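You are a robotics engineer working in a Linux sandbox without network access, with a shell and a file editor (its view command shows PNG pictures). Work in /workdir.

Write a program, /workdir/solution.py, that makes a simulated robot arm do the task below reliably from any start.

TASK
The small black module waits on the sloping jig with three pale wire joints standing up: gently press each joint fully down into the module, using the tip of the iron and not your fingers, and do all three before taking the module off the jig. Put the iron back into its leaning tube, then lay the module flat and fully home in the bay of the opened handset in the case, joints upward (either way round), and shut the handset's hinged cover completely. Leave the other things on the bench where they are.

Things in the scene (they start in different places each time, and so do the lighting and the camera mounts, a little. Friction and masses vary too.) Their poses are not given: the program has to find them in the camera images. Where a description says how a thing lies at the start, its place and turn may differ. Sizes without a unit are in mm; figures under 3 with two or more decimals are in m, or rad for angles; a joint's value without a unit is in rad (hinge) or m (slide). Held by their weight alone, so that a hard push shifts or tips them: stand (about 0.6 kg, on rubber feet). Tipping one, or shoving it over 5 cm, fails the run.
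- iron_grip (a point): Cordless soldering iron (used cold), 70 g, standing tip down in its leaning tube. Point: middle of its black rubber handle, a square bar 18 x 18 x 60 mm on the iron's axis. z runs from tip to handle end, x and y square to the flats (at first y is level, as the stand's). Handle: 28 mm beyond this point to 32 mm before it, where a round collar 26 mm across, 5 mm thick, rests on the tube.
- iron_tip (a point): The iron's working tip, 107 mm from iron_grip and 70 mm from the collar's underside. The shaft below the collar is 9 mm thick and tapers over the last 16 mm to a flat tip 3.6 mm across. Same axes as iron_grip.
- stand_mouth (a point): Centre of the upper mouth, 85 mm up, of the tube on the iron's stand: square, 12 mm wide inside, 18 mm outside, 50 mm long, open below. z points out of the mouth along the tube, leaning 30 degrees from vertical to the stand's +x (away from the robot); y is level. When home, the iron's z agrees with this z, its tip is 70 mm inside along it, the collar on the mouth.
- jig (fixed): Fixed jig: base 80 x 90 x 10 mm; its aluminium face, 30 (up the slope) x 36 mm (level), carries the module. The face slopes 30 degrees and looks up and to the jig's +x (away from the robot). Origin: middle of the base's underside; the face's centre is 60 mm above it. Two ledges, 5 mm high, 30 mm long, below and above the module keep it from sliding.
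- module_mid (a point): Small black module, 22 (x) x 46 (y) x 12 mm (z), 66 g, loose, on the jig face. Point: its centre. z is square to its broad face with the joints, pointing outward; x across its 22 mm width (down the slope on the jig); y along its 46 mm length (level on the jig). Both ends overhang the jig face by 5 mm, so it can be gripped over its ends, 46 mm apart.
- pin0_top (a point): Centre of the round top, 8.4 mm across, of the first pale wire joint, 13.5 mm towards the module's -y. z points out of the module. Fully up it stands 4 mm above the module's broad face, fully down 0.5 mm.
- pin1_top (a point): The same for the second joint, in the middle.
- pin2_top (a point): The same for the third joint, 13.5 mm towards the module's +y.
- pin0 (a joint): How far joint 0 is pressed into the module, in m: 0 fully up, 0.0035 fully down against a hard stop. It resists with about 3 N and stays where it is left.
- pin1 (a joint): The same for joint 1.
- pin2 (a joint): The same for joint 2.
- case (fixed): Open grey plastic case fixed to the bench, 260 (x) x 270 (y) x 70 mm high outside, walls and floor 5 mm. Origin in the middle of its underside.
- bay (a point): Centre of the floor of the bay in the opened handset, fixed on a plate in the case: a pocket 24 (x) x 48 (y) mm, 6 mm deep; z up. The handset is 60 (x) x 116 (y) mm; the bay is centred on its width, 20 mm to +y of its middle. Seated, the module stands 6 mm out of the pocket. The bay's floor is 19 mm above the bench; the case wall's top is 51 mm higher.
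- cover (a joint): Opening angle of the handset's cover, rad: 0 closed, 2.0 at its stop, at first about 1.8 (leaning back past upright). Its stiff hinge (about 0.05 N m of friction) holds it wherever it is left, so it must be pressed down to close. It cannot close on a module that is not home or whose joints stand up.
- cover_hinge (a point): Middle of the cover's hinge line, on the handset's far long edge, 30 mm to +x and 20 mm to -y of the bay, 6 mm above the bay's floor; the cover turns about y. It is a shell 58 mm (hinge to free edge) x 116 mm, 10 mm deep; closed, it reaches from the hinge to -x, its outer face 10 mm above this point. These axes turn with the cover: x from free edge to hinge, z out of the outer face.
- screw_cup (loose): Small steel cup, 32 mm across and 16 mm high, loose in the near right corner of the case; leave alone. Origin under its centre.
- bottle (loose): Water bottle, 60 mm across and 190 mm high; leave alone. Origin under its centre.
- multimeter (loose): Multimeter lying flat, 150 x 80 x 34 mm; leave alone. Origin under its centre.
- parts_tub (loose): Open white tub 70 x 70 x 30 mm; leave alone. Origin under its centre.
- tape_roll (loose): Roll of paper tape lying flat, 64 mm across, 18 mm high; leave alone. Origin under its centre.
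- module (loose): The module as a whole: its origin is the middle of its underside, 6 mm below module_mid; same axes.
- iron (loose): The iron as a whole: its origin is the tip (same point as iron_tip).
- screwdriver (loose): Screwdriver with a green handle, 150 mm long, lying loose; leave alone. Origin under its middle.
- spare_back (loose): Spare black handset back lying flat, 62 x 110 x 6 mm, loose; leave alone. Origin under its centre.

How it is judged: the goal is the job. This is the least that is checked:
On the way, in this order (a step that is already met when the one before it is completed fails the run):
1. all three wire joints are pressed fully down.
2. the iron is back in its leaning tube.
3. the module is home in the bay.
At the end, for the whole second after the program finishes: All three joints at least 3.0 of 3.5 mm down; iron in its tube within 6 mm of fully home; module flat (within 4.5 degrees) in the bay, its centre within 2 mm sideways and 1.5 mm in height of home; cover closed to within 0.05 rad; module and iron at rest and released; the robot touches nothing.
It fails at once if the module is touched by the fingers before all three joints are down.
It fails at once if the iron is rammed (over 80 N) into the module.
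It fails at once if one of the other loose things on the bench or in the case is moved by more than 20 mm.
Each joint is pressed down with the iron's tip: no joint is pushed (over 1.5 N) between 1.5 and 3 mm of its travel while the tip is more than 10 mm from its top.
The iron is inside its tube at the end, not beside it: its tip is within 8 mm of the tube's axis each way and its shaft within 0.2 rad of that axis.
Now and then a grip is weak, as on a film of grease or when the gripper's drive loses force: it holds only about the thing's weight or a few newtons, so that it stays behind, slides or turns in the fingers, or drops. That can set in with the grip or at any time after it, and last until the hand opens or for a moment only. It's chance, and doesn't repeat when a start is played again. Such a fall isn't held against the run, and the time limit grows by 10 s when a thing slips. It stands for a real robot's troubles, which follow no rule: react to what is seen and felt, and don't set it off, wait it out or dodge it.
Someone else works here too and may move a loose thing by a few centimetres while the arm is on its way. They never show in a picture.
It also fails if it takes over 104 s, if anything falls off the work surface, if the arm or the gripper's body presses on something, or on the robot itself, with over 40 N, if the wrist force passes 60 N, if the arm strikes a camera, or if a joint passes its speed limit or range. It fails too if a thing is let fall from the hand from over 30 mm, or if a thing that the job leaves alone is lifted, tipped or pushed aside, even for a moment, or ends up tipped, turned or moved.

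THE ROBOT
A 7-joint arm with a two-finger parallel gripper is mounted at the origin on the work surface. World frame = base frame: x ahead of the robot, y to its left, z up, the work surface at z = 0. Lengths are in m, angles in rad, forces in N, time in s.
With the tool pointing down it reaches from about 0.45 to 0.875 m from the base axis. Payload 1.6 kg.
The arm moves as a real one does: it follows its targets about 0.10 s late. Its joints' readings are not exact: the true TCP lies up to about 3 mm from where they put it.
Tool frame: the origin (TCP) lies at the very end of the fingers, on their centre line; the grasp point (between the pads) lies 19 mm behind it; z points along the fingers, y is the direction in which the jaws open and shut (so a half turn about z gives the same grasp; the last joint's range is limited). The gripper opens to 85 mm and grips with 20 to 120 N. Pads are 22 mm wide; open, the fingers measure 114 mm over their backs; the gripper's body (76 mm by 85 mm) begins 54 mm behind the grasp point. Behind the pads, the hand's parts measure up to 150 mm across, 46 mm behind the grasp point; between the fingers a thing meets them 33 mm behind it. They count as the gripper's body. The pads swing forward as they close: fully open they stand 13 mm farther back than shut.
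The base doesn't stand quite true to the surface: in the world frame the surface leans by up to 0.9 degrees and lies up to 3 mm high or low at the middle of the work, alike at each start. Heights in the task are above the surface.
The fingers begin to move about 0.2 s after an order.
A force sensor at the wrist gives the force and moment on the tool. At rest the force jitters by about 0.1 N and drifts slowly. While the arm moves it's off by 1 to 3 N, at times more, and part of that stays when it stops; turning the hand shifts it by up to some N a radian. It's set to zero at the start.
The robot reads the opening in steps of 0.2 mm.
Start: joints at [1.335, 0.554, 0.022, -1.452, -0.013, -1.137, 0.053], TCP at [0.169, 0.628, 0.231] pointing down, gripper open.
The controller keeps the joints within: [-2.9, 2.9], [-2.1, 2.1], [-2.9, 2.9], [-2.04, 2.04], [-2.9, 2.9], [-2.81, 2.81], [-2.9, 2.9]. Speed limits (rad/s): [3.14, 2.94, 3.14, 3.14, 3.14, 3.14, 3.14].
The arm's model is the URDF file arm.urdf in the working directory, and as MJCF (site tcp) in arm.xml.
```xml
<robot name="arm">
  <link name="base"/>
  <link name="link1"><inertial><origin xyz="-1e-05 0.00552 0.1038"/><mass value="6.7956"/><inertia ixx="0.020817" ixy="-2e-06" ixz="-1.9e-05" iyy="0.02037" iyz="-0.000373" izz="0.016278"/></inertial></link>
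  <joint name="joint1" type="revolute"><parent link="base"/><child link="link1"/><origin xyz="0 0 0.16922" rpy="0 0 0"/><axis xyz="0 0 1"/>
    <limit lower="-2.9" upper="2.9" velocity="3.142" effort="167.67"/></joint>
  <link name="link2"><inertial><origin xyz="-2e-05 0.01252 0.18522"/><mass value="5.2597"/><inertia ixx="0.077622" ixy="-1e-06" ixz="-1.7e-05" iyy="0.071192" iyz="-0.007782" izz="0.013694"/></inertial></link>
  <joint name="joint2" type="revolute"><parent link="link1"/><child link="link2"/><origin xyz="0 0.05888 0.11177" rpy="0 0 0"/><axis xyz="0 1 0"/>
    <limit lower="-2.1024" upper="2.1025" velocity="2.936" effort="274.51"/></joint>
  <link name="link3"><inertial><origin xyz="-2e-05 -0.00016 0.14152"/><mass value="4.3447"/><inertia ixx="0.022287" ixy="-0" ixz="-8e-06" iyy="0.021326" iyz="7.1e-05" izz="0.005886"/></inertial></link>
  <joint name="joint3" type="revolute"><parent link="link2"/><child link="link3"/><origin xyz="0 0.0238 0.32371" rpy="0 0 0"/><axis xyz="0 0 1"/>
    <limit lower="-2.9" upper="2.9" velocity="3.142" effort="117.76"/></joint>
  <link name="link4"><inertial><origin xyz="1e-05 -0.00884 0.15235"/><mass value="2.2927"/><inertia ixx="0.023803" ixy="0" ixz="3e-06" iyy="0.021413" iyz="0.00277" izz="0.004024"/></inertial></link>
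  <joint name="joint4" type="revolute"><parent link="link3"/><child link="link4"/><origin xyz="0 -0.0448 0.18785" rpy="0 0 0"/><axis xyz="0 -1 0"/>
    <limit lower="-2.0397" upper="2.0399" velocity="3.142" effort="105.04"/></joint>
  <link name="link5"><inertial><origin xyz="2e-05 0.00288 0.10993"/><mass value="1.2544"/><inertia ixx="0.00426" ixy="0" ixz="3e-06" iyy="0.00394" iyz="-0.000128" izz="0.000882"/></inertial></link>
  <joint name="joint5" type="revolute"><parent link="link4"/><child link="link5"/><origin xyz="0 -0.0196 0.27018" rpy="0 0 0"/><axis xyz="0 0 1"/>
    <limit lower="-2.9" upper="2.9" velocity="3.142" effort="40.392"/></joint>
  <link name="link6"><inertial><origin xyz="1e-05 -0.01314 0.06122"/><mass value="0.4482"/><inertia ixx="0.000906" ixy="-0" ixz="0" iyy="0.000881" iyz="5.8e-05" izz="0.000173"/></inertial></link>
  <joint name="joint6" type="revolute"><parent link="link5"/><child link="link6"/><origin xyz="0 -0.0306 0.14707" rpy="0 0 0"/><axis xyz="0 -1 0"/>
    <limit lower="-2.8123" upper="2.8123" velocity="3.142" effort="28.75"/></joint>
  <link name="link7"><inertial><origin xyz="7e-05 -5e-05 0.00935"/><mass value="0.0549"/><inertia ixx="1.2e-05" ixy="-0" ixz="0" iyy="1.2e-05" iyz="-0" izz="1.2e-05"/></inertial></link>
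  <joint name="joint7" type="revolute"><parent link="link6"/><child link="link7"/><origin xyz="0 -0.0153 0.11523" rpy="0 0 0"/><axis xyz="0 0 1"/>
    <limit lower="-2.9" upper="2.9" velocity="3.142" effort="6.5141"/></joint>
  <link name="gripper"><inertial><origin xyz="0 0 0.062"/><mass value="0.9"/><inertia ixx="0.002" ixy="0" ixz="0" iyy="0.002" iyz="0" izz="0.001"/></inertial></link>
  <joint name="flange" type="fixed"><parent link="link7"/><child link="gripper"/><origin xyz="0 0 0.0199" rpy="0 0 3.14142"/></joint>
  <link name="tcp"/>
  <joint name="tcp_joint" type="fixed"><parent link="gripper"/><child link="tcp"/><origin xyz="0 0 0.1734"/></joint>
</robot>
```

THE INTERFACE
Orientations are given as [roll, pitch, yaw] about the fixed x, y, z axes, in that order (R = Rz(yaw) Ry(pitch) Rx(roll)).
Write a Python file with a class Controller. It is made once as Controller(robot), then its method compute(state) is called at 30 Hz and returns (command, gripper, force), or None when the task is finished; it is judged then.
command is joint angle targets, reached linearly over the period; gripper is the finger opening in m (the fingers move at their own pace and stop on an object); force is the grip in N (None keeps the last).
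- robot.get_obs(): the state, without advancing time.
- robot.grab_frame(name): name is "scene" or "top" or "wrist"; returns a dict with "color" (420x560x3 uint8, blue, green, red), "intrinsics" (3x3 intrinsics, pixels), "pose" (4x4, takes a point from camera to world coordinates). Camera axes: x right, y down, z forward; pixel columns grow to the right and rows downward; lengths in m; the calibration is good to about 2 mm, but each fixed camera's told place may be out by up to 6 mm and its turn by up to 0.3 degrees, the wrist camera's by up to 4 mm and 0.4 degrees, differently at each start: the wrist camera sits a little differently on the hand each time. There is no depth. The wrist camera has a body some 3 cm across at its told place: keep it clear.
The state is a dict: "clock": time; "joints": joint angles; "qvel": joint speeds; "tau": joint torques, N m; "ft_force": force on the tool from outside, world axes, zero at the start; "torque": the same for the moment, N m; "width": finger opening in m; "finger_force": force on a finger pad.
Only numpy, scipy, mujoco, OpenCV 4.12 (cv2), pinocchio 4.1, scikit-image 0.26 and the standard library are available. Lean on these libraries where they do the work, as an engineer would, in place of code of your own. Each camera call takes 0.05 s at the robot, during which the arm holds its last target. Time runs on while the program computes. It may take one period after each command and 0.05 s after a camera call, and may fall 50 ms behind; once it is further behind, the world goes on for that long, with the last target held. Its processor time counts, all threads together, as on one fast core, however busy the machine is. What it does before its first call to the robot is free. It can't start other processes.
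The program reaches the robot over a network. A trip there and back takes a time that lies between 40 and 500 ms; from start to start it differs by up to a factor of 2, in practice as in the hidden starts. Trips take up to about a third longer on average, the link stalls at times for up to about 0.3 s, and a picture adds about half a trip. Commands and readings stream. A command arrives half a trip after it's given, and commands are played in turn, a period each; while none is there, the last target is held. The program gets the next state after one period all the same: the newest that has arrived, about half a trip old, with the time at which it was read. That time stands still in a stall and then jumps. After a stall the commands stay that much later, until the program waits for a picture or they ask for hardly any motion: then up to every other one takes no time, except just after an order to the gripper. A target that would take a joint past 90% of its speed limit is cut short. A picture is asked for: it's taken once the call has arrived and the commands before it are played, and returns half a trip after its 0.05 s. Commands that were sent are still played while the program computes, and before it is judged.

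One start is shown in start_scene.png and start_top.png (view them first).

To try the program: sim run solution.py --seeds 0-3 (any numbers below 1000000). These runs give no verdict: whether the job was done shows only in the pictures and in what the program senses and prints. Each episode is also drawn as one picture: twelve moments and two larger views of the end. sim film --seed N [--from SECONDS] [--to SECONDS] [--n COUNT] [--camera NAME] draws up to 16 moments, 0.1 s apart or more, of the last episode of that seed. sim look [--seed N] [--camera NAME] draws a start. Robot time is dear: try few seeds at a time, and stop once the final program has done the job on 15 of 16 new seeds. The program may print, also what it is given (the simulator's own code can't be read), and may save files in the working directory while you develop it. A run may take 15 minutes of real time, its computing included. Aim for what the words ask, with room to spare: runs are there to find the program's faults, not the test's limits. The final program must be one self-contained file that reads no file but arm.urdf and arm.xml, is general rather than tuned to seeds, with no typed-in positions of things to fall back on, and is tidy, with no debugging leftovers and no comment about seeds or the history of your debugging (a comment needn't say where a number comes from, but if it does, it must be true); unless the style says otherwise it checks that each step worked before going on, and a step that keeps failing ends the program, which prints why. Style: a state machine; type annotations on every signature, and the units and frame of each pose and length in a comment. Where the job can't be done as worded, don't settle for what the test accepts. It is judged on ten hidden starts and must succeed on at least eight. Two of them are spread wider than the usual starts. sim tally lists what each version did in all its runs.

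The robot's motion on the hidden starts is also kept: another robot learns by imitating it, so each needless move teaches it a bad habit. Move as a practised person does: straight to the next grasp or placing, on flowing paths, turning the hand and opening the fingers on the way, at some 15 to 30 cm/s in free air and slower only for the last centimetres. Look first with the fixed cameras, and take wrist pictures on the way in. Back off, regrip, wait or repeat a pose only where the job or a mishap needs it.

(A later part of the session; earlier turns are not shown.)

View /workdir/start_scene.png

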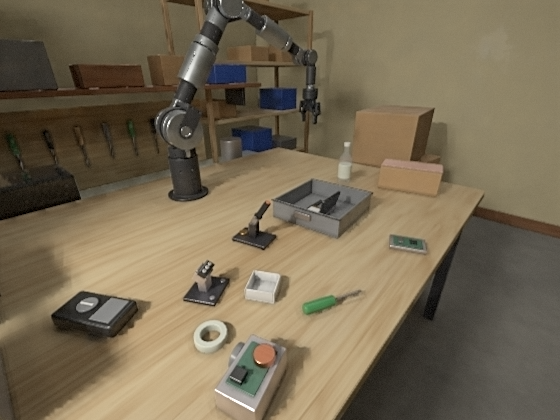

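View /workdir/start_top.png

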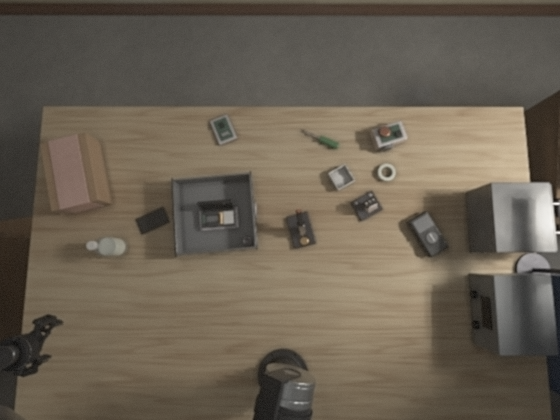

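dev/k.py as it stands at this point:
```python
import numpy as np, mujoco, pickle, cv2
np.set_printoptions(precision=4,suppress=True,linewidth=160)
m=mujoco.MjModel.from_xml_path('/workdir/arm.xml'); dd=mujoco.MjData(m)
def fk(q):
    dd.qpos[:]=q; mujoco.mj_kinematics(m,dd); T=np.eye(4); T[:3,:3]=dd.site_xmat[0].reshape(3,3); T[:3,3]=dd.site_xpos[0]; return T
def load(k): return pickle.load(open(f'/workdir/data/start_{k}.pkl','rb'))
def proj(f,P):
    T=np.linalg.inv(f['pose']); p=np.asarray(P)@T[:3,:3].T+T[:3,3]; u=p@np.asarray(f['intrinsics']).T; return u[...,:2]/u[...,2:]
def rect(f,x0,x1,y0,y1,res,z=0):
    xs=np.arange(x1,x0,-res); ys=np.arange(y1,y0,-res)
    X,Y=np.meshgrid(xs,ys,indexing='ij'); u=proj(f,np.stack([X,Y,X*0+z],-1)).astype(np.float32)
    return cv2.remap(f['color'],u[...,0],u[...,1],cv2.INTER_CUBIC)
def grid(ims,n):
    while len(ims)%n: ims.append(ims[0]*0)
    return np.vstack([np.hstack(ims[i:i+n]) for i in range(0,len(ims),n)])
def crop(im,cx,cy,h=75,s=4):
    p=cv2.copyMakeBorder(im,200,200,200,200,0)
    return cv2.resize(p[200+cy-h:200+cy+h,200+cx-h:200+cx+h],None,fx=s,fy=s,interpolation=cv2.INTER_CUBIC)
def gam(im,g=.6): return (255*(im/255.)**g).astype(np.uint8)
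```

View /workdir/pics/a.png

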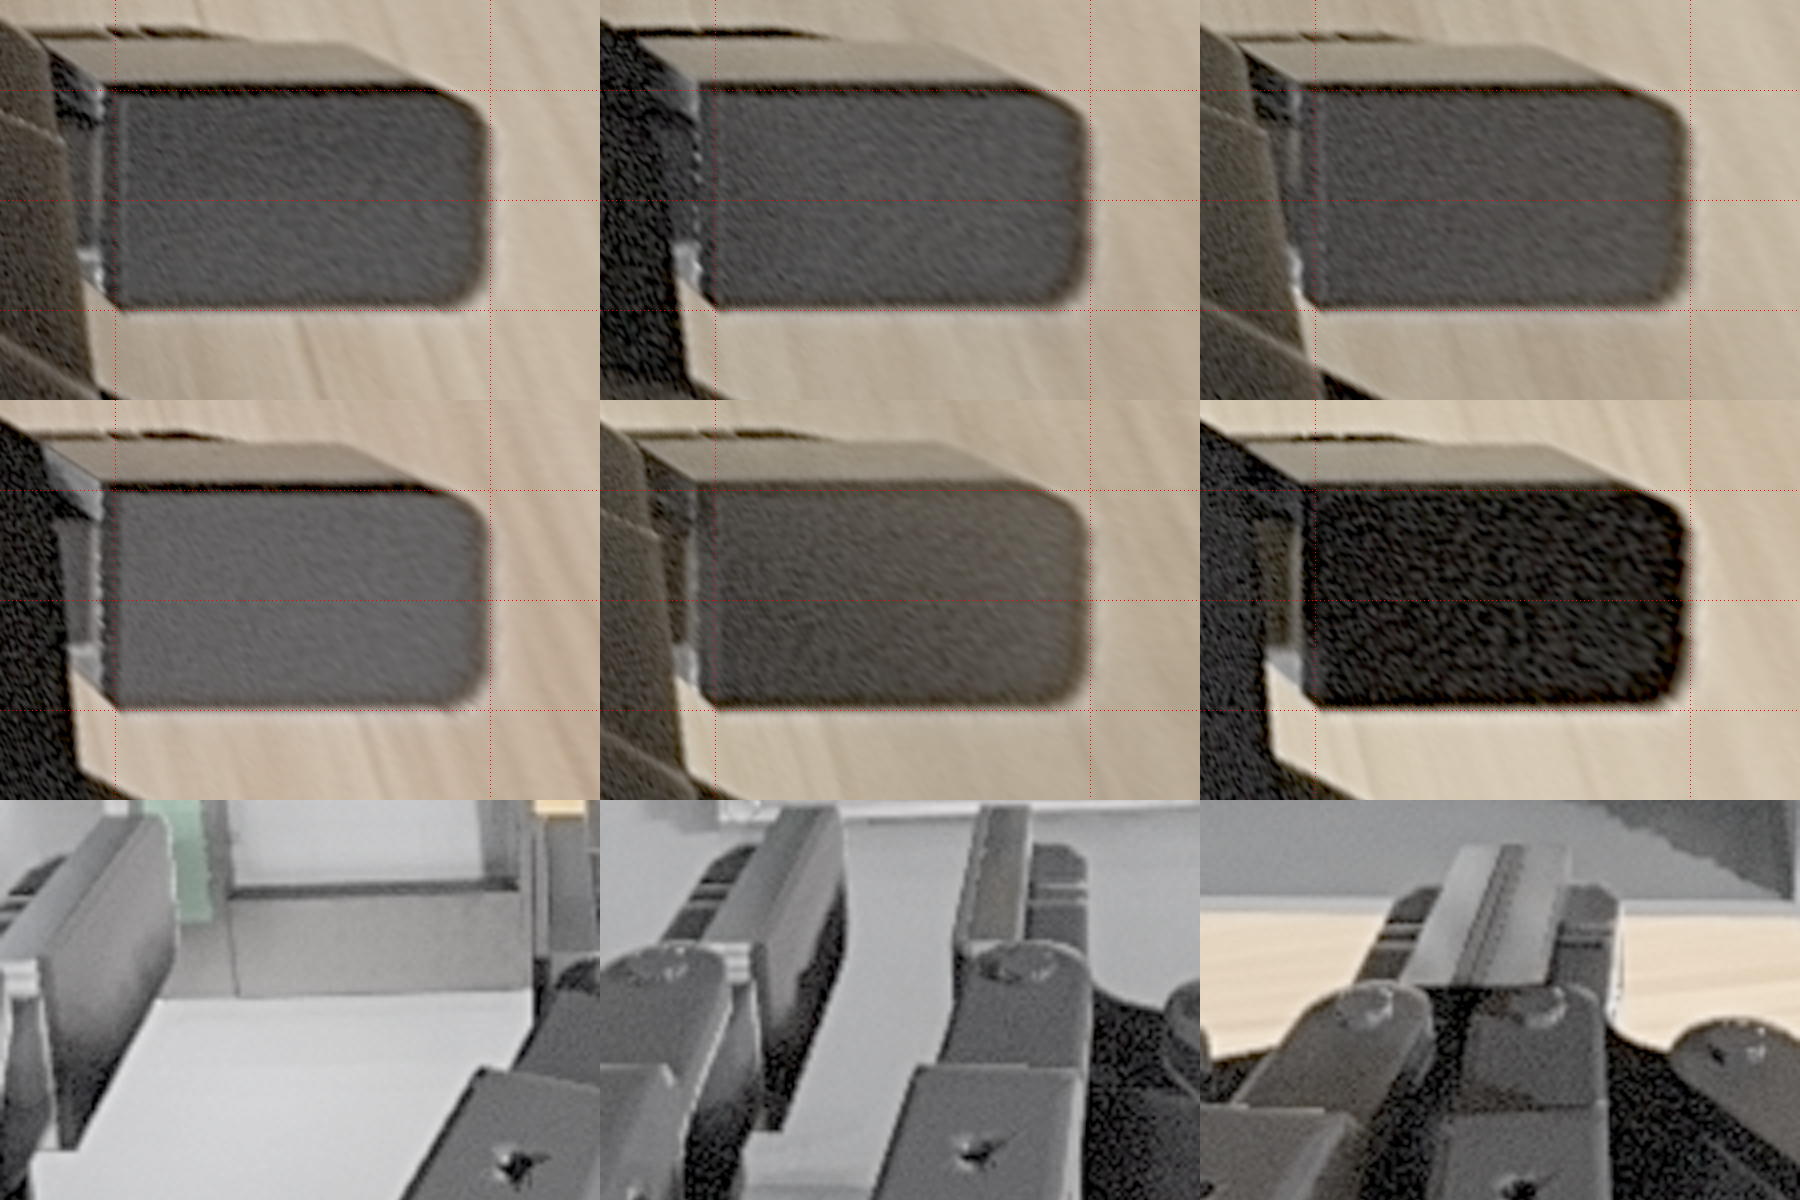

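```bash
cd /workdir/dev; export OMP_NUM_THREADS=1 OPENBLAS_NUM_THREADS=1; cat > p1_vision.py <<'E'
"""Press a module's three joints with the iron, seat the module in the handset, shut the cover.

Units are m, rad, s and N, except that shapes are written in mm where a comment says so.
A pose is a 4x4 matrix from a thing's own frame to the world (= base) frame, unless its
comment names another parent frame. Colours are (blue, green, red).
"""
from dataclasses import dataclass
from enum import Enum, auto
from pathlib import Path
from typing import Any, Callable, Generator, Iterable, Optional, Sequence

import cv2
import mujoco
import numpy as np
from scipy.ndimage import convolve1d
from scipy.optimize import least_squares
from scipy.spatial.transform import Rotation

Array = np.ndarray
Vector = Sequence[float] | Array
Command = tuple[Array, float, float]  # joint targets (rad), finger opening (m), grip force (N)
Solid = tuple[Array, Vector]  # corners of a convex part (m, its thing's frame) and its colour

cv2.setNumThreads(1)

MM = 1e-3
PERIOD = 1 / 30  # s
SLOPE = np.radians(30)  # lean of the tube and of the jig's face, about their y axes


# ---------------------------------------------------------------- poses

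def pose(x: float = 0, y: float = 0, z: float = 0,
         roll: float = 0, pitch: float = 0, yaw: float = 0) -> Array:
    """Pose from a position (m) and fixed-axis angles (rad) in its parent frame."""
    result = np.eye(4)
    result[:3, 3] = x, y, z
    if roll or pitch or yaw:
        result[:3, :3] = rpyToMatrix(float(roll), float(pitch), float(yaw))
    return result


def carry(frame: Array, points: Array) -> Array:
    """Points (m) given in `frame`, expressed in that frame's parent."""
    return points @ frame[:3, :3].T + frame[:3, 3]


def shifted(frame: Array, offset: Vector) -> Array:
    """`frame` moved by `offset` (m, parent frame)."""
    return pose(*offset) @ frame


def heading(frame: Array) -> float:
    """Direction (rad) of a pose's x axis, seen from above."""
    return float(np.arctan2(frame[1, 0], frame[0, 0]))


FACING = pose(roll=np.pi)  # the tool in the frame of a thing it points at, jaws along y
MOUTH = pose(0.020, 0, 0.085, pitch=SLOPE)  # tube mouth, stand frame (origin under its base)
FACE = pose(0, 0, 0.060, pitch=SLOPE)  # centre of the sloping face, jig frame
HINGE = pose(0.030, -0.020, 0.006)  # middle of the cover's hinge, bay frame
BAY_HEIGHT = 0.019  # m, bay floor above the bench
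COLLAR = 0.070  # m, iron frame z of the collar's underside
HANDLE = 0.107  # m, iron frame z of the handle's middle
CAP = 0.136  # m, iron frame z of the orange cap on the handle's end
HANDLE_WIDTH = 0.018  # m
MODULE_LENGTH = 0.046  # m
MODULE_HEIGHT = 0.012  # m
PIN_Y = (-0.0135, 0.0, 0.0135)  # m, module frame
PIN_UP = 0.016  # m, module frame z of a joint's top when it stands up
PIN_DOWN = 0.0125  # m, the same when it is pressed home


# ---------------------------------------------------------------- pictures

@dataclass
class View:
    """One picture with its calibration."""
    image: Array  # float32
    intrinsics: Array  # pixels
    camera: Array  # pose of the camera

    def project(self, points: Array) -> Array:
        """Pixels (column, row) of world points (m)."""
        rays = (points - self.camera[:3, 3]) @ (self.camera[:3, :3] @ self.intrinsics.T)
        return rays[..., :2] / rays[..., 2:]

    def at_height(self, pixel: Vector, height: float) -> Array:
        """World point (m) seen at `pixel`, given its world z (m)."""
        ray = self.camera[:3, :3] @ np.linalg.solve(self.intrinsics, [*pixel, 1.0])
        return self.camera[:3, 3] + ray * (height - self.camera[2, 3]) / ray[2]

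    def sample(self, pixels: Array) -> Array:
        """Colours at a 2-D array of pixels."""
        return cv2.remap(self.image, pixels.astype(np.float32), None, cv2.INTER_CUBIC,
                         borderMode=cv2.BORDER_REPLICATE)

    def eye(self, frame: Array) -> Array:
        """The camera's position (m) in `frame`."""
        return carry(np.linalg.inv(frame), self.camera[:3, 3])


# ---------------------------------------------------------------- rough search, fixed cameras

def box(xs: Vector, ys: Vector, zs: Vector) -> Array:
    """Corners (m) of a box given by its extents (mm)."""
    return np.array([(x, y, z) for x in xs for y in ys for z in zs]) * MM


def cylinder(x: float, y: float, zs: Vector, radius: float) -> Array:
    """Rim points (m) of an upright cylinder given in mm."""
    return np.array([(x + radius * np.cos(a), y + radius * np.sin(a), z)
                     for z in zs for a in np.arange(12) * np.pi / 6]) * MM


@dataclass
class Sketch:
    """A thing as flat-coloured solids, listed from back to front."""
    solids: list[Solid]
    background: Vector
    height: float = 0.0  # m, world z of its origin


WOOD, BLACK, GREY, WHITE = (120, 155, 185), (50, 50, 52), (100, 102, 106), (205, 208, 212)
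BRASS, ORANGE = (70, 150, 195), (80, 125, 215)
IRON_HOME = MOUTH @ pose(z=-COLLAR)  # the iron in its tube, stand frame
IRON_SOLIDS = [(cylinder(0, 0, (8, 70), 4.5), GREY), (cylinder(0, 0, (70, 75), 13), BLACK),
               (box((-9, 9), (-9, 9), (75, 135)), BLACK), (cylinder(0, 0, (135, 136), 7), ORANGE)]
MODULE_SOLIDS = [(box((-11, 11), (-23, 23), (0, 12)), BLACK)] + [
    (cylinder(0, y / MM, (14,), 4.2), WHITE) for y in PIN_Y]
STAND_SKETCH = Sketch(
    [(box((-60, 60), (-40, 40), (3, 11)), BLACK), (cylinder(-40, 0, (19,), 14), BRASS),
     (box((-10, 14), (-14, 14), (11, 60)), BLACK),
     (carry(MOUTH, box((-9, 9), (-9, 9), (-50, 0))), GREY)]
    + [(carry(IRON_HOME, corners), colour) for corners, colour in IRON_SOLIDS[1:]], WOOD)
JIG_SKETCH = Sketch(
    [(box((-40, 40), (-45, 45), (0, 10)), BLACK)]
    + [(cylinder(28, y, (13,), 6), (160, 160, 160)) for y in (-30, 30)]
    + [(box((-14, 10), (-16, 16), (10, 58)), (105, 115, 125))]
    + [(carry(FACE, corners), colour) for corners, colour in MODULE_SOLIDS], WOOD)
CASE_SKETCH = Sketch([(box((-130, 130), (-135, 135), (0, 70)), GREY)], WOOD)
HANDSET_SKETCH = Sketch(
    [(box((-30, 30), (-78, 38), (-6, 6)), BLACK), (box((-12, 12), (-24, 24), (6,)), GREY),
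     (box((-22, 22), (-35, -27), (6,)), BRASS), (box((-22, 22), (-74, -38), (6,)), WHITE),
     (carry(HINGE @ pose(pitch=1.8), box((-58, 0), (-58, 58), (0, 10))), (25, 25, 25))],
    GREY, BAY_HEIGHT)
WORK_AREA = box((250, 900), (-600, 550), (0,))  # world; the part of the bench within reach
TONES = np.array([[0.33, 0.33, 0.33], [-1.2, 0.0, 1.2]])  # colour to brightness and warmth


def draw(view: View, sketch: Sketch, frame: Array) -> tuple[Array, Array]:
    """The sketch as `view` would show it at pose `frame`, and that patch's top left pixel."""
    fine, margin = 4, 4  # oversampling; pixels
    shapes = [view.project(carry(frame, corners)) for corners, _ in sketch.solids]
    corner = np.floor(np.vstack(shapes).min(0)).astype(int) - margin
    size = np.ceil(np.vstack(shapes).max(0)).astype(int) + margin + 1 - corner
    canvas = np.full((size[1] * fine, size[0] * fine, 3), sketch.background, np.uint8)
    for shape, (_, colour) in zip(shapes, sketch.solids):
        hull = cv2.convexHull(((shape - corner + 0.5) * fine).astype(np.int32))
        cv2.fillConvexPoly(canvas, hull, colour)
    patch = cv2.resize(canvas, tuple(size), interpolation=cv2.INTER_AREA).astype(np.float32)
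    return cv2.GaussianBlur(patch, (0, 0), 0.7), corner


def likeness(view: View, patch: Array, low: Array, high: Array) -> tuple[Array, Array]:
    """Correlation of `patch` with the picture between two pixels, and the map's first pixel."""
    low, high = np.maximum(low, 0).astype(int), np.maximum(high, 0).astype(int)
    window = view.image[low[1]:high[1], low[0]:high[0]]
    if np.any(np.less(window.shape, patch.shape)):
        return np.zeros((1, 1), np.float32), low
    return cv2.matchTemplate(cv2.transform(window, TONES), cv2.transform(patch, TONES),
                             cv2.TM_CCOEFF_NORMED), low


def match_near(view: View, sketch: Sketch, frame: Array, reach: int) -> tuple[float, Array]:
    """Best correlation within `reach` pixels of pose `frame`, and the pose that gives it."""
    patch, corner = draw(view, sketch, frame)
    scores, low = likeness(view, patch, corner - reach, corner + patch.shape[1::-1] + reach)
    _, score, _, peak = cv2.minMaxLoc(scores)
    place = view.at_height(view.project(frame[:3, 3]) + low + peak - corner, frame[2, 3])
    return score, shifted(frame, place - frame[:3, 3])


def candidates(top: View, sketch: Sketch, count: int) -> list[Array]:
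    """World points (m) in the work area that look most like the sketch's first solid."""
    area = top.project(WORK_AREA)
    middle = WORK_AREA.mean(0)
    best = np.zeros(top.image.shape[:2], np.float32)
    for yaw in np.radians(np.arange(-36, 37, 12)):
        patch, corner = draw(top, Sketch(sketch.solids[:1], WOOD), pose(*middle, yaw=yaw))
        scores, low = likeness(top, patch, area.min(0), area.max(0))
        column, row = np.round(low + top.project(middle) - corner).astype(int)
        part = best[row:row + scores.shape[0], column:column + scores.shape[1]]
        np.maximum(part, scores, out=part)
    places = []
    for _ in range(count):
        peak = cv2.minMaxLoc(best)[3]
        places.append(top.at_height(peak, 0.0))
        cv2.circle(best, peak, 12, 0.0, -1)
    return places


def locate(views: Sequence[View], sketch: Sketch, places: Iterable[Array],
           reach: int = 7) -> tuple[float, Array]:
    """Score and pose of the sketch's best match near any of `places` (m, world).

    The first view gives the position; the others vote on which place and turn is right.
    """
    def trial(place: Array, yaw: float) -> tuple[float, Array]:
        score, frame = match_near(views[0], sketch, pose(*place[:2], sketch.height, yaw=yaw), reach)
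        votes = [match_near(view, sketch, frame, reach)[0] for view in views[1:]]
        return float(np.mean([score, *votes])), frame

    _, rough = max((trial(place, yaw) for place in places
                    for yaw in np.radians(np.arange(-45, 46, 15))), key=itemgetter(0))
    return max((trial(rough[:3, 3], heading(rough) + turn)
                for turn in np.radians(np.arange(-10, 11, 2))), key=itemgetter(0))


E
sed -i 's/^from pathlib import Path/from operator import itemgetter\nfrom pathlib import Path/; s/^from scipy.ndimage/from pinocchio.rpy import rpyToMatrix\nfrom scipy.ndimage/' p1_vision.py
cat > t1.py <<'E'
from k import *
from p1_vision import *
import time,glob
def V(f): return View(f['color'].astype('f'),np.array(f['intrinsics']),np.array(f['pose']))
ims=[]
for i in range(16):
    d=load(i);top,sc=V(d['top']),V(d['scene']);t=time.process_time();R=[]
    for sk in (STAND_SKETCH,JIG_SKETCH): R.append(locate([top,sc],sk,candidates(top,sk,5)))
    c=candidates(top,CASE_SKETCH,1);R.append(locate([top],HANDSET_SKETCH,c,20));t=time.process_time()-t
    alt=[sorted([locate([top,sc],sk,[p])[0] for p in candidates(top,sk,5)])[-2] for sk in (STAND_SKETCH,JIG_SKETCH)]
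    cs=locate([top],CASE_SKETCH,c)[1];rel=np.linalg.inv(cs)@R[2][1]
    print(i,'%.2f'%t,*['| %.2f %.3f %.3f %4.0f'%(s,*T[:2,3],np.degrees(heading(T))) for s,T in R],np.round(alt,2),rel[:2,3],round(np.degrees(heading(rel))))
E
python t1.py
```

```text
0 0.40 | 0.85 0.428 -0.392   -8 | 0.88 0.409 -0.141   17 | 0.89 0.543 0.207   -6 [0.72 0.67] [-0.0051  0.0272] 5
1 0.38 | 0.90 0.397 -0.185  -11 | 0.82 0.611 -0.209    4 | 0.80 0.515 0.074    4 [0.6  0.72] [-0.0147  0.0145] -9
2 0.38 | 0.89 0.482 -0.137   -4 | 0.88 0.526 -0.359  -26 | 0.87 0.498 0.187   -9 [0.69 0.7 ] [-0.0077  0.0234] 0
3 0.38 | 0.82 0.453 -0.384    7 | 0.89 0.560 -0.213  -13 | 0.85 0.639 0.055    0 [0.67 0.71] [-0.0128  0.0192] -7
4 0.37 | 0.90 0.474 -0.325  -11 | 0.85 0.599 -0.192    9 | 0.86 0.494 0.138   -7 [0.64 0.72] [-0.0093  0.0126] 2
5 0.40 | 0.86 0.537 -0.093    8 | 0.84 0.570 -0.364   21 | 0.87 0.516 0.211   -8 [0.71 0.65] [-0.0189  0.0115] -1
6 0.39 | 0.87 0.651 -0.220   13 | 0.87 0.493 -0.233   -2 | 0.84 0.520 0.146    0 [0.69 0.68] [-0.0105  0.0193] 9
7 0.37 | 0.88 0.468 -0.027    6 | 0.87 0.492 -0.369    4 | 0.88 0.600 0.227    0 [0.67 0.69] [-0.0108  0.0233] 7
8 0.38 | 0.87 0.535 -0.318    4 | 0.88 0.448 -0.114   -7 | 0.86 0.547 0.178    6 [0.66 0.69] [-0.      0.0177] -7
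9 0.41 | 0.91 0.426 -0.379   -6 | 0.90 0.434 -0.088    2 | 0.92 0.603 0.191   13 [0.71 0.68] [-0.0127  0.0309] 4
10 0.40 | 0.82 0.561 -0.111  -11 | 0.80 0.645 -0.238   17 | 0.88 0.538 0.229   -2 [0.57 0.63] [-0.0082  0.0056] 7
11 0.41 | 0.88 0.392 -0.188   13 | 0.94 0.570 -0.341  -24 | 0.92 0.454 0.095  -11 [0.7  0.69] [-0.0147  0.0262] -2
12 0.42 | 0.90 0.512 -0.307   -9 | 0.79 0.528 -0.068   17 | 0.84 0.595 0.171  -11 [0.61 0.67] [-0.0159  0.0119] -4
13 0.39 | 0.84 0.647 -0.045   13 | 0.86 0.513 -0.419   -4 | 0.89 0.570 0.309  -11 [0.69 0.65] [-0.017   0.0227] -4
14 0.41 | 0.73 0.599 -0.037   17 | 0.88 0.488 -0.310   -4 | 0.89 0.500 0.194   11 [0.69 0.75] [-0.0145  0.0199] 0
15 0.42 | 0.90 0.471 -0.192    2 | 0.83 0.638 -0.179   -7 | 0.87 0.479 0.222   -9 [0.61 0.67] [-0.0151  0.0042] 0
```

```bash
cd /workdir/dev; export OMP_NUM_THREADS=1 OPENBLAS_NUM_THREADS=1; python - <<'E'
s=open('p1_vision.py').read()
s=s.replace('''    fine, margin = 4, 4  # oversampling; pixels
    shapes = [view.project(carry(frame, corners)) for corners, _ in sketch.solids]
    corner = np.floor(np.vstack(shapes).min(0)).astype(int) - margin
    size = np.ceil(np.vstack(shapes).max(0)).astype(int) + margin + 1 - corner
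''','''    fine, margin = 4, 2  # oversampling; pixels
    shapes = [view.project(carry(frame, corners)) for corners, _ in sketch.solids]
    # The patch has room for other turns too, so that scores compare fairly between turns.
    room = np.vstack(shapes + [
        view.project(carry(pose(*frame[:3, 3], yaw=yaw), sketch.solids[0][0]))
        for yaw in (-0.6, 0.0, 0.6)])
    corner = np.floor(room.min(0)).astype(int) - margin
    size = np.ceil(room.max(0)).astype(int) + margin + 1 - corner
''')
open('p1_vision.py','w').write(s)
E
python t1.py
cat > p2_edges.py <<'E'
# ---------------------------------------------------------------- fine fit, wrist camera
# An outline is an (n, 3, 3) array. Each row holds a point on an edge (m), a point just ahead
# of it along the edge, and the colour weights that are higher to the left of the edge.

LIGHT, DARK = (0.33, 0.33, 0.33), (-0.33, -0.33, -0.33)
NOT_WOOD, WARM, GREEN = (0.5, -0.5, -1.0), (-0.5, 0.3, 1.0), (0.0, 1.5, -0.7)


def line(start: Vector, end: Vector, weights: Vector, count: int = 10) -> Array:
    """Outline of a straight edge given in mm."""
    step = np.subtract(end, start)
    points = start + np.linspace(0.1, 0.9, count)[:, None] * step
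    return np.stack([points * MM, (points + 0.01 * step) * MM, 0 * points + weights], 1)


def circle(x: float, y: float, z: float, radius: float, weights: Vector) -> Array:
    """Outline of a disc that faces +z, given in mm."""
    angles = np.arange(16) * np.pi / 8
    points, ahead = (np.c_[x + radius * np.cos(a), y + radius * np.sin(a), z + 0 * a]
                     for a in (angles, angles + 0.01))
    return np.stack([points * MM, ahead * MM, 0 * points + weights], 1)


def rectangle(xs: Vector, ys: Vector, z: float | Array, weights: Vector) -> Array:
    """Outline of a rectangle that faces +z, given in mm; z may differ from side to side."""
    corners = [(xs[0], ys[0]), (xs[1], ys[0]), (xs[1], ys[1]), (xs[0], ys[1])]
    return np.vstack([line((*corners[i], level), (*corners[(i + 1) % 4], level), weights)
                      for i, level in enumerate(np.broadcast_to(z, 4))])


def plate(half_x: float, half_y: float, zs: Vector, eye: Array) -> Array:
    """Silhouette of a base plate (mm) on the bench, seen from `eye` (m, the plate's frame)."""
    x, y, _ = eye / MM
    side_shows = [y < -half_y, x > half_x, y > half_y, x < -half_x]
    return rectangle((-half_x, half_x), (-half_y, half_y), np.where(side_shows, *zs), NOT_WOOD)


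def placed(frame: Array, outline: Array) -> Array:
    """An outline given in `frame`, expressed in that frame's parent."""
    return np.concatenate([carry(frame, outline[:, :2]), outline[:, 2:]], 1)


def trace(view: View, outline: Array) -> tuple[Array, Array]:
    """Pixels of a world outline and the unit normals that point to the right of its edges."""
    pixels = view.project(outline[:, :2])
    along = pixels[:, 1] - pixels[:, 0]
    return pixels[:, 0], along[:, ::-1] * [-1, 1] / np.linalg.norm(along, axis=1, keepdims=True)


def contrast(view: View, pixels: Array, across: Array, outline: Array) -> Array:
    """Weighted colour step over the outline's edges, for rows of trial `pixels`."""
    step = view.sample(pixels - across) - view.sample(pixels + across)
    return np.einsum("tnc,nc->tn", step, outline[:, 2])


def unhidden(view: View, outline: Array, screens: Iterable[Array]) -> Array:
    """Which points of a world outline lie behind none of the convex `screens` (m, world)."""
    mask = np.ones(view.image.shape[:2], np.uint8)
    for corners in screens:
        hull = cv2.convexHull(np.round(view.project(corners)).astype(np.int32))
        cv2.fillConvexPoly(mask, hull, 0)
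        cv2.polylines(mask, [hull], True, 0, 3)
    pixels = view.project(outline[None, :, 0]).astype(np.float32)
    return cv2.remap(mask, pixels, None, cv2.INTER_NEAREST)[0] > 0


def search(view: View, outline: Array, frame: Array, reach: float, step: float,
           turns: Vector = (0.0,)) -> Array:
    """Slide `frame` in its xy plane (m) and turn it (rad) to where its outline shows best."""
    ticks = np.arange(-round(reach / step), round(reach / step) + 1) * step
    offsets = np.stack(np.meshgrid(ticks, ticks), -1).reshape(-1, 2) @ frame[:3, :2].T
    width = max(1.0, 0.8 * step * view.intrinsics[0, 0] / np.linalg.norm(view.eye(frame)))

    def trial(turned: Array) -> tuple[float, Array]:
        edges = placed(turned, outline)
        pixels = view.project(edges[:, 0] + offsets[:, None])
        steps = contrast(view, pixels, width * trace(view, edges)[1], edges)
        scores = np.clip(steps, -20, 70).sum(1)
        return scores.max(), shifted(turned, offsets[scores.argmax()])

    return max((trial(frame @ pose(yaw=turn)) for turn in turns), key=itemgetter(0))[1]


def fit(view: View, model: Callable[[Array], Array], spread: Vector,
        reaches: Vector = (5, 3, 1.5)) -> tuple[Array, Array]:
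    """Fit the parameters of a world outline to the picture's edges.

    `spread` is each parameter's prior deviation from zero and `reaches` the shrinking
    search distances in pixels. Returns the parameters and which points lie on an edge.
    """
    def gaps(scaled: Array) -> Array:
        return ((view.project(model(scaled * spread)[:, 0]) - found) * normals).sum(1)

    def residuals(scaled: Array) -> Array:
        errors = gaps(scaled) * strong / (0.3 * reach)
        return np.r_[np.sign(errors) * np.sqrt(np.log1p(errors ** 2)), scaled]

    guess = np.zeros(len(spread))
    for reach in reaches:
        outline = model(guess * spread)
        pixels, normals = trace(view, outline)
        slides = np.linspace(-reach, reach, 31)[:, None]
        steps = contrast(view, pixels + slides[..., None] * normals, 0.7 * normals, outline)
        found = pixels + slides[(steps * np.exp(-0.3 * (slides / reach) ** 2)).argmax(0)] * normals
        strong = steps.max(0) > 12
        guess = least_squares(residuals, guess, ftol=1e-3, max_nfev=10).x
    return guess * spread, strong & (np.abs(gaps(guess)) < 1.0)


def pad_outline(opening: float) -> Array:
    """Edges of the fully opened pads that the wrist camera sees; tool frame, opening in m."""
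    y, z = opening / 2 / MM, -13.0
    return np.vstack([
        line((10.35, -y - 7, z - 3.3), (10.35, -y, z - 3.3), LIGHT),
        line((5, -y, z), (-5, -y, z), LIGHT),
        line((-11, -y, z - 6), (-11, -y, z - 36), LIGHT),
        line((10.35, y, z - 3.3), (10.35, y + 7, z - 3.3), LIGHT),
        line((-5, y, z), (5, y, z), LIGHT),
        line((-11, y, z - 18), (-11, y, z - 6), LIGHT)])


def pad_setback(opening: float) -> float:
    """How far (m) behind the TCP the pads end at this opening (m)."""
    return float(np.interp(opening / MM, [0, 24, 36, 46, 60, 72, 85],
                           [0, 0, 0.9, 2.3, 5.1, 8.4, 13])) * MM


def hand_screens(tool: Array, opening: float) -> list[Array]:
    """Convex parts (m, world) of the hand, at pose `tool`, that block the wrist camera."""
    y, z = opening / 2 / MM, -pad_setback(opening) / MM
    parts = [box((-11, 11), (s * y, s * (y + 8)), (z - 38, z - 2)) for s in (-1, 1)]
    parts += [box((-20, 14), (s * (y + 2), s * (y + 22)), (z - 70, z - 22)) for s in (-1, 1)]
    return [carry(tool, corners) for corners in parts]


def fit_mount(view: View, tool: Array, opening: float) -> Optional[Array]:
    """The wrist camera's true pose in its told frame, from where it sees the open pads."""
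    pads = placed(np.linalg.inv(view.camera) @ tool, pad_outline(opening))
    ahead = pose(z=0.14)  # camera frame; about the pads' distance
    start = search(view, placed(np.linalg.inv(ahead), pads), view.camera @ ahead, 0.006, 0.0008)
    start = start @ np.linalg.inv(ahead)
    change, seen = fit(view, lambda p: placed(start @ pose(*p), pads),
                       [0.003, 0.003, 0.003, 0.001, 0.001, 0.003])
    return np.linalg.inv(start @ pose(*change)) @ view.camera if seen.mean() > 0.5 else None


ON_BENCH = (0.01, 0.01, 0.004, 0.008, 0.008, 0.1)  # prior spread of a standing thing's pose
TURNS = np.radians(np.arange(-9, 10, 3))


def fit_stand(view: View, stand: Array, screens: list[Array],
              loaded: bool) -> Optional[tuple[Array, Array]]:
    """Poses of the stand and, if it is `loaded`, of the iron in it, from a rough stand pose."""
    cap = circle(0, 0, CAP / MM, 6.7, WARM)[:16 if loaded else 0]
    top = CAP / MM if loaded else COLLAR / MM
    for reach, step, turns in ((0.060, 0.005, 2 * TURNS), (0.006, 0.002, TURNS / 2)):
        base = plate(59.5, 39.6, (3, 11), view.eye(stand))
        stand = search(view, np.vstack([base, placed(IRON_HOME, cap)]), stand, reach, step, turns)
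    tube = carry(stand @ IRON_HOME, box((-13, 13), (-14, 14), (20, top)))
    base = base[unhidden(view, placed(stand, base), [tube, *screens])]

    def poses(p: Array) -> tuple[Array, Array]:
        moved = stand @ pose(*p[:6])
        return moved, moved @ MOUTH @ pose(p[6], p[7], 0, p[8], p[9]) @ pose(z=-COLLAR)

    change, seen = fit(view, lambda p: np.vstack(list(map(placed, poses(p), (base, cap)))),
                       [*ON_BENCH, 0.001, 0.001, 0.01, 0.01])
    if seen[:len(base)].sum() < 18 or seen[len(base):].sum() < 0.6 * len(cap):
        return None
    return poses(change)


def pin_outline(height: float) -> Array:
    """The three joints' tops, `height` (m) above the module's underside; module frame."""
    return np.vstack([circle(0, y / MM, height / MM, 4.35, LIGHT) for y in PIN_Y])


def fit_jig(view: View, jig: Array, screens: list[Array],
            pin_height: float) -> Optional[tuple[Array, Array]]:
    """Poses of the jig and of the module on it, from a rough jig pose."""
    pins = pin_outline(pin_height)
    base = np.vstack([plate(39.6, 44.6, (1, 10), view.eye(jig)),
                      *(circle(28, y, 13, 6.3, LIGHT) for y in (-30, 30))])
    jig = search(view, np.vstack([base, placed(FACE, pins[::2])]), jig, 0.024, 0.003, TURNS)
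    seat = np.linalg.inv(jig) @ search(view, pins, jig @ FACE, 0.009, 0.001)
    head = carry(jig @ FACE, box((-16, 16), (-25, 25), (-30, 12)))
    base = base[unhidden(view, placed(jig, base), [head, *screens])]
    pins = pins[unhidden(view, placed(jig @ seat, pins), screens)]
    slide = seat[:3, 3] - FACE[:3, 3]
    rough = shifted(jig, jig[:3, :3] @ FACE[:3, 0] * (slide @ FACE[:3, 0]) / 2)
    seat = FACE @ pose(y=slide[1])

    def poses(p: Array) -> tuple[Array, Array]:
        moved = rough @ pose(*p[:6])
        return moved, moved @ seat @ pose(p[6], p[7], yaw=p[8])

    change, seen = fit(view, lambda p: np.vstack(list(map(placed, poses(p), (base, pins)))),
                       [*ON_BENCH, 0.0008, 0.002, 0.02], (4, 3, 1.5))
    if seen[:len(base)].sum() < 20 or seen[len(base):].sum() < 24:
        return None
    return poses(change)


def fit_bay(view: View, bay: Array, screens: list[Array]) -> Optional[Array]:
    """Pose of the bay from the green, amber and white parts around it and its long edges."""
    eye = view.eye(bay)[0] / MM
    far, near = 6 * (eye > 12), 6 * (eye < -12)  # mm; a wall's top may hide its foot
    marks = np.vstack([rectangle((-15.1, 15.1), (26.4, 35.7), 6.5, GREEN),
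                       rectangle((-22.0, 22.0), (-35.2, -26.9), 6.5, WARM),
                       rectangle((-22.4, 22.4), (-74.5, -37.6), 6.4, LIGHT),
                       line((12, -20, far), (12, 24, far), LIGHT),
                       line((-12, 24, near), (-12, -20, near), LIGHT)])
    bay = search(view, marks[::2], bay, 0.024, 0.002, TURNS)
    marks = marks[unhidden(view, placed(bay, marks), screens)]
    change, seen = fit(view, lambda p: placed(bay @ pose(*p), marks), ON_BENCH)
    return bay @ pose(*change) if seen.sum() > max(40, 0.6 * len(seen)) else None


E
cat > p3_arm.py <<'E'
# ---------------------------------------------------------------- arm

class Failure(Exception):
    """The job cannot go on."""


class Arm:
    """Kinematics of the arm."""
    SHOULDER = np.array([0, 0, 0.281])  # m, world
    WRIST = np.array([0, 0, -0.3085])  # m, tool frame
    SPAN = (0.43, 0.915)  # m, usable distances from shoulder to wrist

    def __init__(self) -> None:
        beside = Path(__file__).with_name("arm.xml")
        self.model = mujoco.MjModel.from_xml_path(str(beside) if beside.exists() else "arm.xml")
        self.data = mujoco.MjData(self.model)
        self.limits = self.model.jnt_range[:, 1] - 0.025  # rad

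    def tool(self, joints: Array) -> Array:
        """Pose of the tool at these joint angles."""
        self.data.qpos[:] = joints
        mujoco.mj_kinematics(self.model, self.data)
        result = pose(*self.data.site_xpos[0])
        result[:3, :3] = self.data.site_xmat[0].reshape(3, 3)
        return result

    def span(self, tool: Array) -> float:
        """Distance (m) from shoulder to wrist at this tool pose."""
        return float(np.linalg.norm(carry(tool, self.WRIST) - self.SHOULDER))

    def reaches(self, *tools: Array) -> bool:
        """Whether all these tool poses are within comfortable reach."""
        return all(self.SPAN[0] < self.span(tool) < self.SPAN[1] for tool in tools)

    def solve(self, tool: Array, near: Array) -> Array:
        """Joint angles close to `near` for a tool pose; the elbow swings out for near work."""
        joints, free = near.copy(), [0, 1, 3, 4, 5, 6]
        joints[2] = -min(1.0, 40 * max(0.0, 0.575 - self.span(tool)) ** 2)
        jacobian = np.zeros((6, 7))
        for _ in range(40):
            now = self.tool(joints)
            error = np.r_[tool[:3, 3] - now[:3, 3], log3(tool[:3, :3] @ now[:3, :3].T)]
            if np.abs(error).max() < 2e-5:
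                return joints
            mujoco.mj_comPos(self.model, self.data)
            mujoco.mj_jacSite(self.model, self.data, jacobian[:3], jacobian[3:], 0)
            part = jacobian[:, free]
            step = np.linalg.solve(part.T @ part + 1e-6 * np.eye(6), part.T @ error)
            joints[free] += step * min(1.0, 0.3 / np.abs(step).max())
            joints = np.clip(joints, -self.limits, self.limits)
        raise Failure(f"the arm cannot reach {np.round(tool[:3, 3], 3)}")


Leg = tuple[Array, float]  # a tool pose and the speed (m/s) of the way to it
FAST, BRISK, SLOW = 0.28, 0.14, 0.05  # m/s
TURN_RATE = 1.1  # rad/s


def flowing_path(start: Array, legs: Sequence[Leg], blend: float) -> Array:
    """Tool poses, one a period, along the legs; speed changes are spread over `blend` s."""
    keys = np.array([start] + [tool for tool, _ in legs])
    turns = Rotation.from_matrix(keys[:, :3, :3])
    lengths = np.linalg.norm(np.diff(keys[:, :3, 3], axis=0), axis=1)
    spans = np.maximum(lengths / [speed for _, speed in legs],
                       (turns[1:] * turns[:-1].inv()).magnitude() / TURN_RATE)
    times = np.r_[0, np.cumsum(spans + 1e-4)]
    half = round(blend / 2 / PERIOD)
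    ticks = np.arange(1 - half, np.ceil(times[-1] / PERIOD) + half + 1) * PERIOD
    ticks = np.clip(ticks, 0, times[-1])
    path = np.tile(np.eye(4), (len(ticks), 1, 1))
    path[:, :3, :3] = Slerp(times, turns)(ticks).as_matrix()
    path[:, :3, 3] = np.transpose([np.interp(ticks, times, axis) for axis in keys[:, :3, 3].T])
    window = np.hanning(2 * half + 3)[1:-1]
    path = convolve1d(path, window / window.sum(), axis=0, mode="nearest")
    path[:, :3, :3] = Rotation.from_matrix(path[:, :3, :3]).as_matrix()
    return path


E
sed -i 's/import Rotation$/import Rotation, Slerp/; s/^from pinocchio.rpy import rpyToMatrix/from pinocchio import log3\nfrom pinocchio.rpy import rpyToMatrix/' p1_vision.py
cat > x2.py <<'E'
import pickle
np.set_printoptions(precision=4,suppress=True,linewidth=160)
class Controller:
    def __init__(s,r): s.r=r;s.arm=Arm();s.g=s.run();s.w=.085;s.f=60;s.E=np.eye(4);s.log=[];s.fr=[];s.tag=''
    def compute(s,st):
        s.st=st;c=next(s.g,None)
        if c is None: pickle.dump((s.log,s.fr),open('/workdir/data/x2.pkl','wb'))
        else: s.log.append((s.tag,st,c))
        return c
    def look(s,n='wrist'):
        f=s.r.grab_frame(n);v=View(f['color'].astype('f'),np.array(f['intrinsics']),f['pose']@(s.E if n=='wrist' else np.eye(4)));s.fr.append((s.tag,n,f,v.camera,s.st));return v
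    def move(s,legs,blend=.6,stop=None):
        for T in flowing_path(s.T,legs,blend):
            if stop and stop(): return
            s.T=T;s.q=s.arm.solve(T,s.q);yield s.q,s.w,s.f
    def wait(s,t):
        for i in range(int(t*30)): yield s.q,s.w,s.f
    def guard(s,F):
        f0=s.st['ft_force'].copy();return lambda:np.linalg.norm(s.st['ft_force']-f0)>F
    def run(s):
        s.q=s.st['joints'];s.T=s.arm.tool(s.q);top,sc=s.look('top'),s.look('scene');s.E=fit_mount(s.look(),s.T,s.st['width']);print(s.E)
        stand,jig=[locate([top,sc],sk,candidates(top,sk,5))[1] for sk in (STAND_SKETCH,JIG_SKETCH)]
        bay=locate([top],HANDSET_SKETCH,candidates(top,CASE_SKETCH,1),20)[1]
        G=pose(z=.088)@FACING;g=stand@IRON_HOME@G
        yield from s.move([(pose(.5,.2,.27,yaw=.5,pitch=.3)@FACING,FAST),(g@pose(z=-.075),FAST)])
        stand,iron=fit_stand(s.look(),stand,[],True);print(stand,iron);g=iron@G;s.w=.05;s.tag='grasp'
        yield from s.move([(g,.1)]);s.look();s.w=0;yield from s.wait(1);s.look();s.tag='lift'
        h=jig@FACE@pose(-.0,0,.05)@G
        yield from s.move([(g@pose(z=-.095),.1)]);s.look()
        yield from s.move([(g@pose(z=-.12),.1)]);s.look()
        yield from s.move([(h@pose(z=-.04),FAST)]);s.look()
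        yield from s.move([(h,FAST)]);jig,mod=fit_jig(s.look(),jig,[],PIN_UP);print(jig,mod)
        for i,y in enumerate(PIN_Y):
            s.tag='go';yield from s.move([(mod@pose(0,y,.022)@G,.1)]);yield from s.wait(.3);s.look();s.tag=f'p{i}'
            yield from s.move([(mod@pose(0,y,.004)@G,.005+.002*i)],.2,s.guard(7));yield from s.wait(.6);s.look()
            yield from s.move([(mod@pose(0,y,.022)@G,.05)],.3)
        s.tag='back';yield from s.move([(h@pose(z=-.04),FAST),(g@pose(z=-.12),FAST),(g@pose(z=-.085),.1)]);s.look();s.tag='ins'
        yield from s.move([(g@pose(z=-.005),.04),(g@pose(z=.004),.008)],.3,s.guard(6));yield from s.wait(.4);s.w=.065;yield from s.wait(.7);s.tag='tomod'
        m=mod@pose(z=.012-.0055-.0023)@FACING
        yield from s.move([(g@pose(z=-.08),BRISK),(m@pose(z=-.14),FAST),(m@pose(z=-.05),FAST)]);jig,mod=fit_jig(s.look(),jig,[],PIN_DOWN);print(jig,mod)
        M=pose(z=.012-.0055-.0023)@FACING;m=mod@M;s.tag='gm'
        yield from s.move([(m,.08)]);s.look();s.w=0;yield from s.wait(1);s.look()
        yield from s.move([(m@pose(z=-.08),BRISK),(bay@pose(z=.12)@M,FAST),(bay@pose(-.015,0,.05)@M,BRISK)]);v=s.look();bay=fit_bay(v,bay,hand_screens(s.T,.046));print(bay)
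        yield from s.move([(bay@pose(0,0,.03)@M,BRISK)]);s.look()
        yield from s.move([(bay@pose(0,0,.012)@M,BRISK)]);s.look();yield from s.wait(.3);s.tag='seat'
        yield from s.move([(bay@pose(0,0,-.005)@M,.008)],.2,s.guard(6));yield from s.wait(.5);s.look();s.w=.06;yield from s.wait(.7);s.tag='up'
        yield from s.move([(bay@pose(0,0,.07)@M,BRISK)]);s.look()
E
cat p1_vision.py p2_edges.py p3_arm.py x2.py > ../probe.py; cd ..; sim run probe.py --seeds 0
```

```text
0 0.41 | 0.86 0.428 -0.392   -8 | 0.88 0.409 -0.141   17 | 0.90 0.543 0.207   -6 [0.71 0.67] [-0.0042  0.0274] 3
1 0.42 | 0.91 0.397 -0.185  -11 | 0.84 0.611 -0.209    2 | 0.76 0.511 0.074    8 [0.6  0.66] [-0.0186  0.0147] -3
2 0.40 | 0.90 0.482 -0.137   -4 | 0.88 0.526 -0.359  -26 | 0.88 0.498 0.187   -9 [0.68 0.69] [-0.0065  0.0237] -3
3 0.43 | 0.79 0.453 -0.384    7 | 0.89 0.560 -0.213  -15 | 0.86 0.639 0.055    0 [0.7  0.71] [-0.0144  0.0109] -2
4 0.43 | 0.89 0.474 -0.325  -11 | 0.85 0.599 -0.192    7 | 0.87 0.494 0.138   -7 [0.62 0.7 ] [-0.009   0.0166] -1
5 0.41 | 0.86 0.537 -0.093    6 | 0.84 0.570 -0.364   19 | 0.88 0.516 0.211   -9 [0.7  0.65] [-0.0182  0.0125] -5
6 0.45 | 0.87 0.651 -0.220   13 | 0.88 0.493 -0.233   -4 | 0.84 0.520 0.146    0 [0.69 0.67] [-0.0045  0.0207] 2
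7 0.42 | 0.88 0.468 -0.027    4 | 0.88 0.492 -0.369    4 | 0.89 0.600 0.227    0 [0.66 0.69] [-0.0128  0.0198] 4
8 0.41 | 0.88 0.535 -0.318    4 | 0.88 0.448 -0.114   -8 | 0.86 0.547 0.178    6 [0.66 0.68] [-0.0054  0.0179] -1
9 0.42 | 0.90 0.426 -0.379   -8 | 0.90 0.434 -0.088    2 | 0.92 0.603 0.191   13 [0.72 0.68] [-0.0143  0.0302] 7
10 0.39 | 0.83 0.561 -0.111  -13 | 0.81 0.645 -0.238   17 | 0.88 0.537 0.229   -2 [0.58 0.63] [-0.008   0.0061] 4
11 0.41 | 0.89 0.392 -0.188   13 | 0.94 0.570 -0.341  -24 | 0.92 0.454 0.095  -11 [0.71 0.69] [-0.0102  0.0272] -4
12 0.45 | 0.90 0.512 -0.307   -9 | 0.79 0.528 -0.068   17 | 0.84 0.595 0.171  -11 [0.61 0.66] [-0.0154  0.0087] -5
13 0.43 | 0.84 0.647 -0.045   13 | 0.87 0.513 -0.419   -2 | 0.90 0.570 0.309  -11 [0.69 0.65] [-0.0158  0.0236] -7
14 0.41 | 0.75 0.599 -0.037   17 | 0.88 0.488 -0.310   -2 | 0.89 0.500 0.194   11 [0.68 0.75] [-0.0156  0.016 ] 2
15 0.42 | 0.91 0.471 -0.192    0 | 0.83 0.638 -0.179   -6 | 0.88 0.479 0.222   -9 [0.65 0.67] [-0.0149  0.0047] -2
seed 0: ran (53.34 s, 0.29 s of it while the program computed)
  peaks (forces smoothed over 0.04 s; joint_speed as a share of its limit): {'wrist_N': 26.87, 'joint_speed': 0.22}
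  printed:
    [[ 1.     -0.0032  0.0002 -0.0005]
     [ 0.0032  1.      0.     -0.0022]
     [-0.0002 -0.      1.      0.0017]
     [ 0.      0.      0.      1.    ]]
    [[ 0.9926  0.121   0.0109  0.4197]
     [-0.121   0.9927 -0.     -0.3922]
     [-0.0108 -0.0013  0.9999  0.0053]
     [ 0.      0.      0.      1.    ]] [[ 0.8498  0.1211  0.5129  0.4054]
     [-0.1042  0.9926 -0.0616 -0.3904]
     [-0.5166 -0.0011  0.8562  0.0296]
     [ 0.      0.      0.      1.    ]]
    [[ 0.9565 -0.2916  0.0055  0.4007]
     [ 0.2917  0.9565 -0.0018 -0.1437]
     [-0.0048  0.0033  1.      0.0034]
     [ 0.      0.      0.      1.    ]] [[ 0.8261 -0.2903  0.483   0.4023]
     [ 0.2519  0.9569  0.1443 -0.145 ]
     [-0.5041  0.0025  0.8636  0.0629]
     [ 0.      0.      0.      1.    ]]
    [[ 0.9569 -0.2905  0.0048  0.4019]
     [ 0.2905  0.9569 -0.0021 -0.1441]
     [-0.004   0.0034  1.      0.0036]
     [ 0.      0.      0.      1.    ]] [[ 0.8259 -0.2915  0.4826  0.4023]
     [ 0.2538  0.9566  0.1434 -0.1453]
     [-0.5035  0.004   0.864   0.0637]
     [ 0.      0.      0.      1.    ]]
    [[ 0.9951  0.098   0.0138  0.5346]
     [-0.0981  0.9951  0.0071  0.2047]
     [-0.0131 -0.0084  0.9999  0.0181]
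     [ 0.      0.      0.      1.    ]]
seed 0 drawn, picture: /workdir/pics/film_18_0.png
1 run
```

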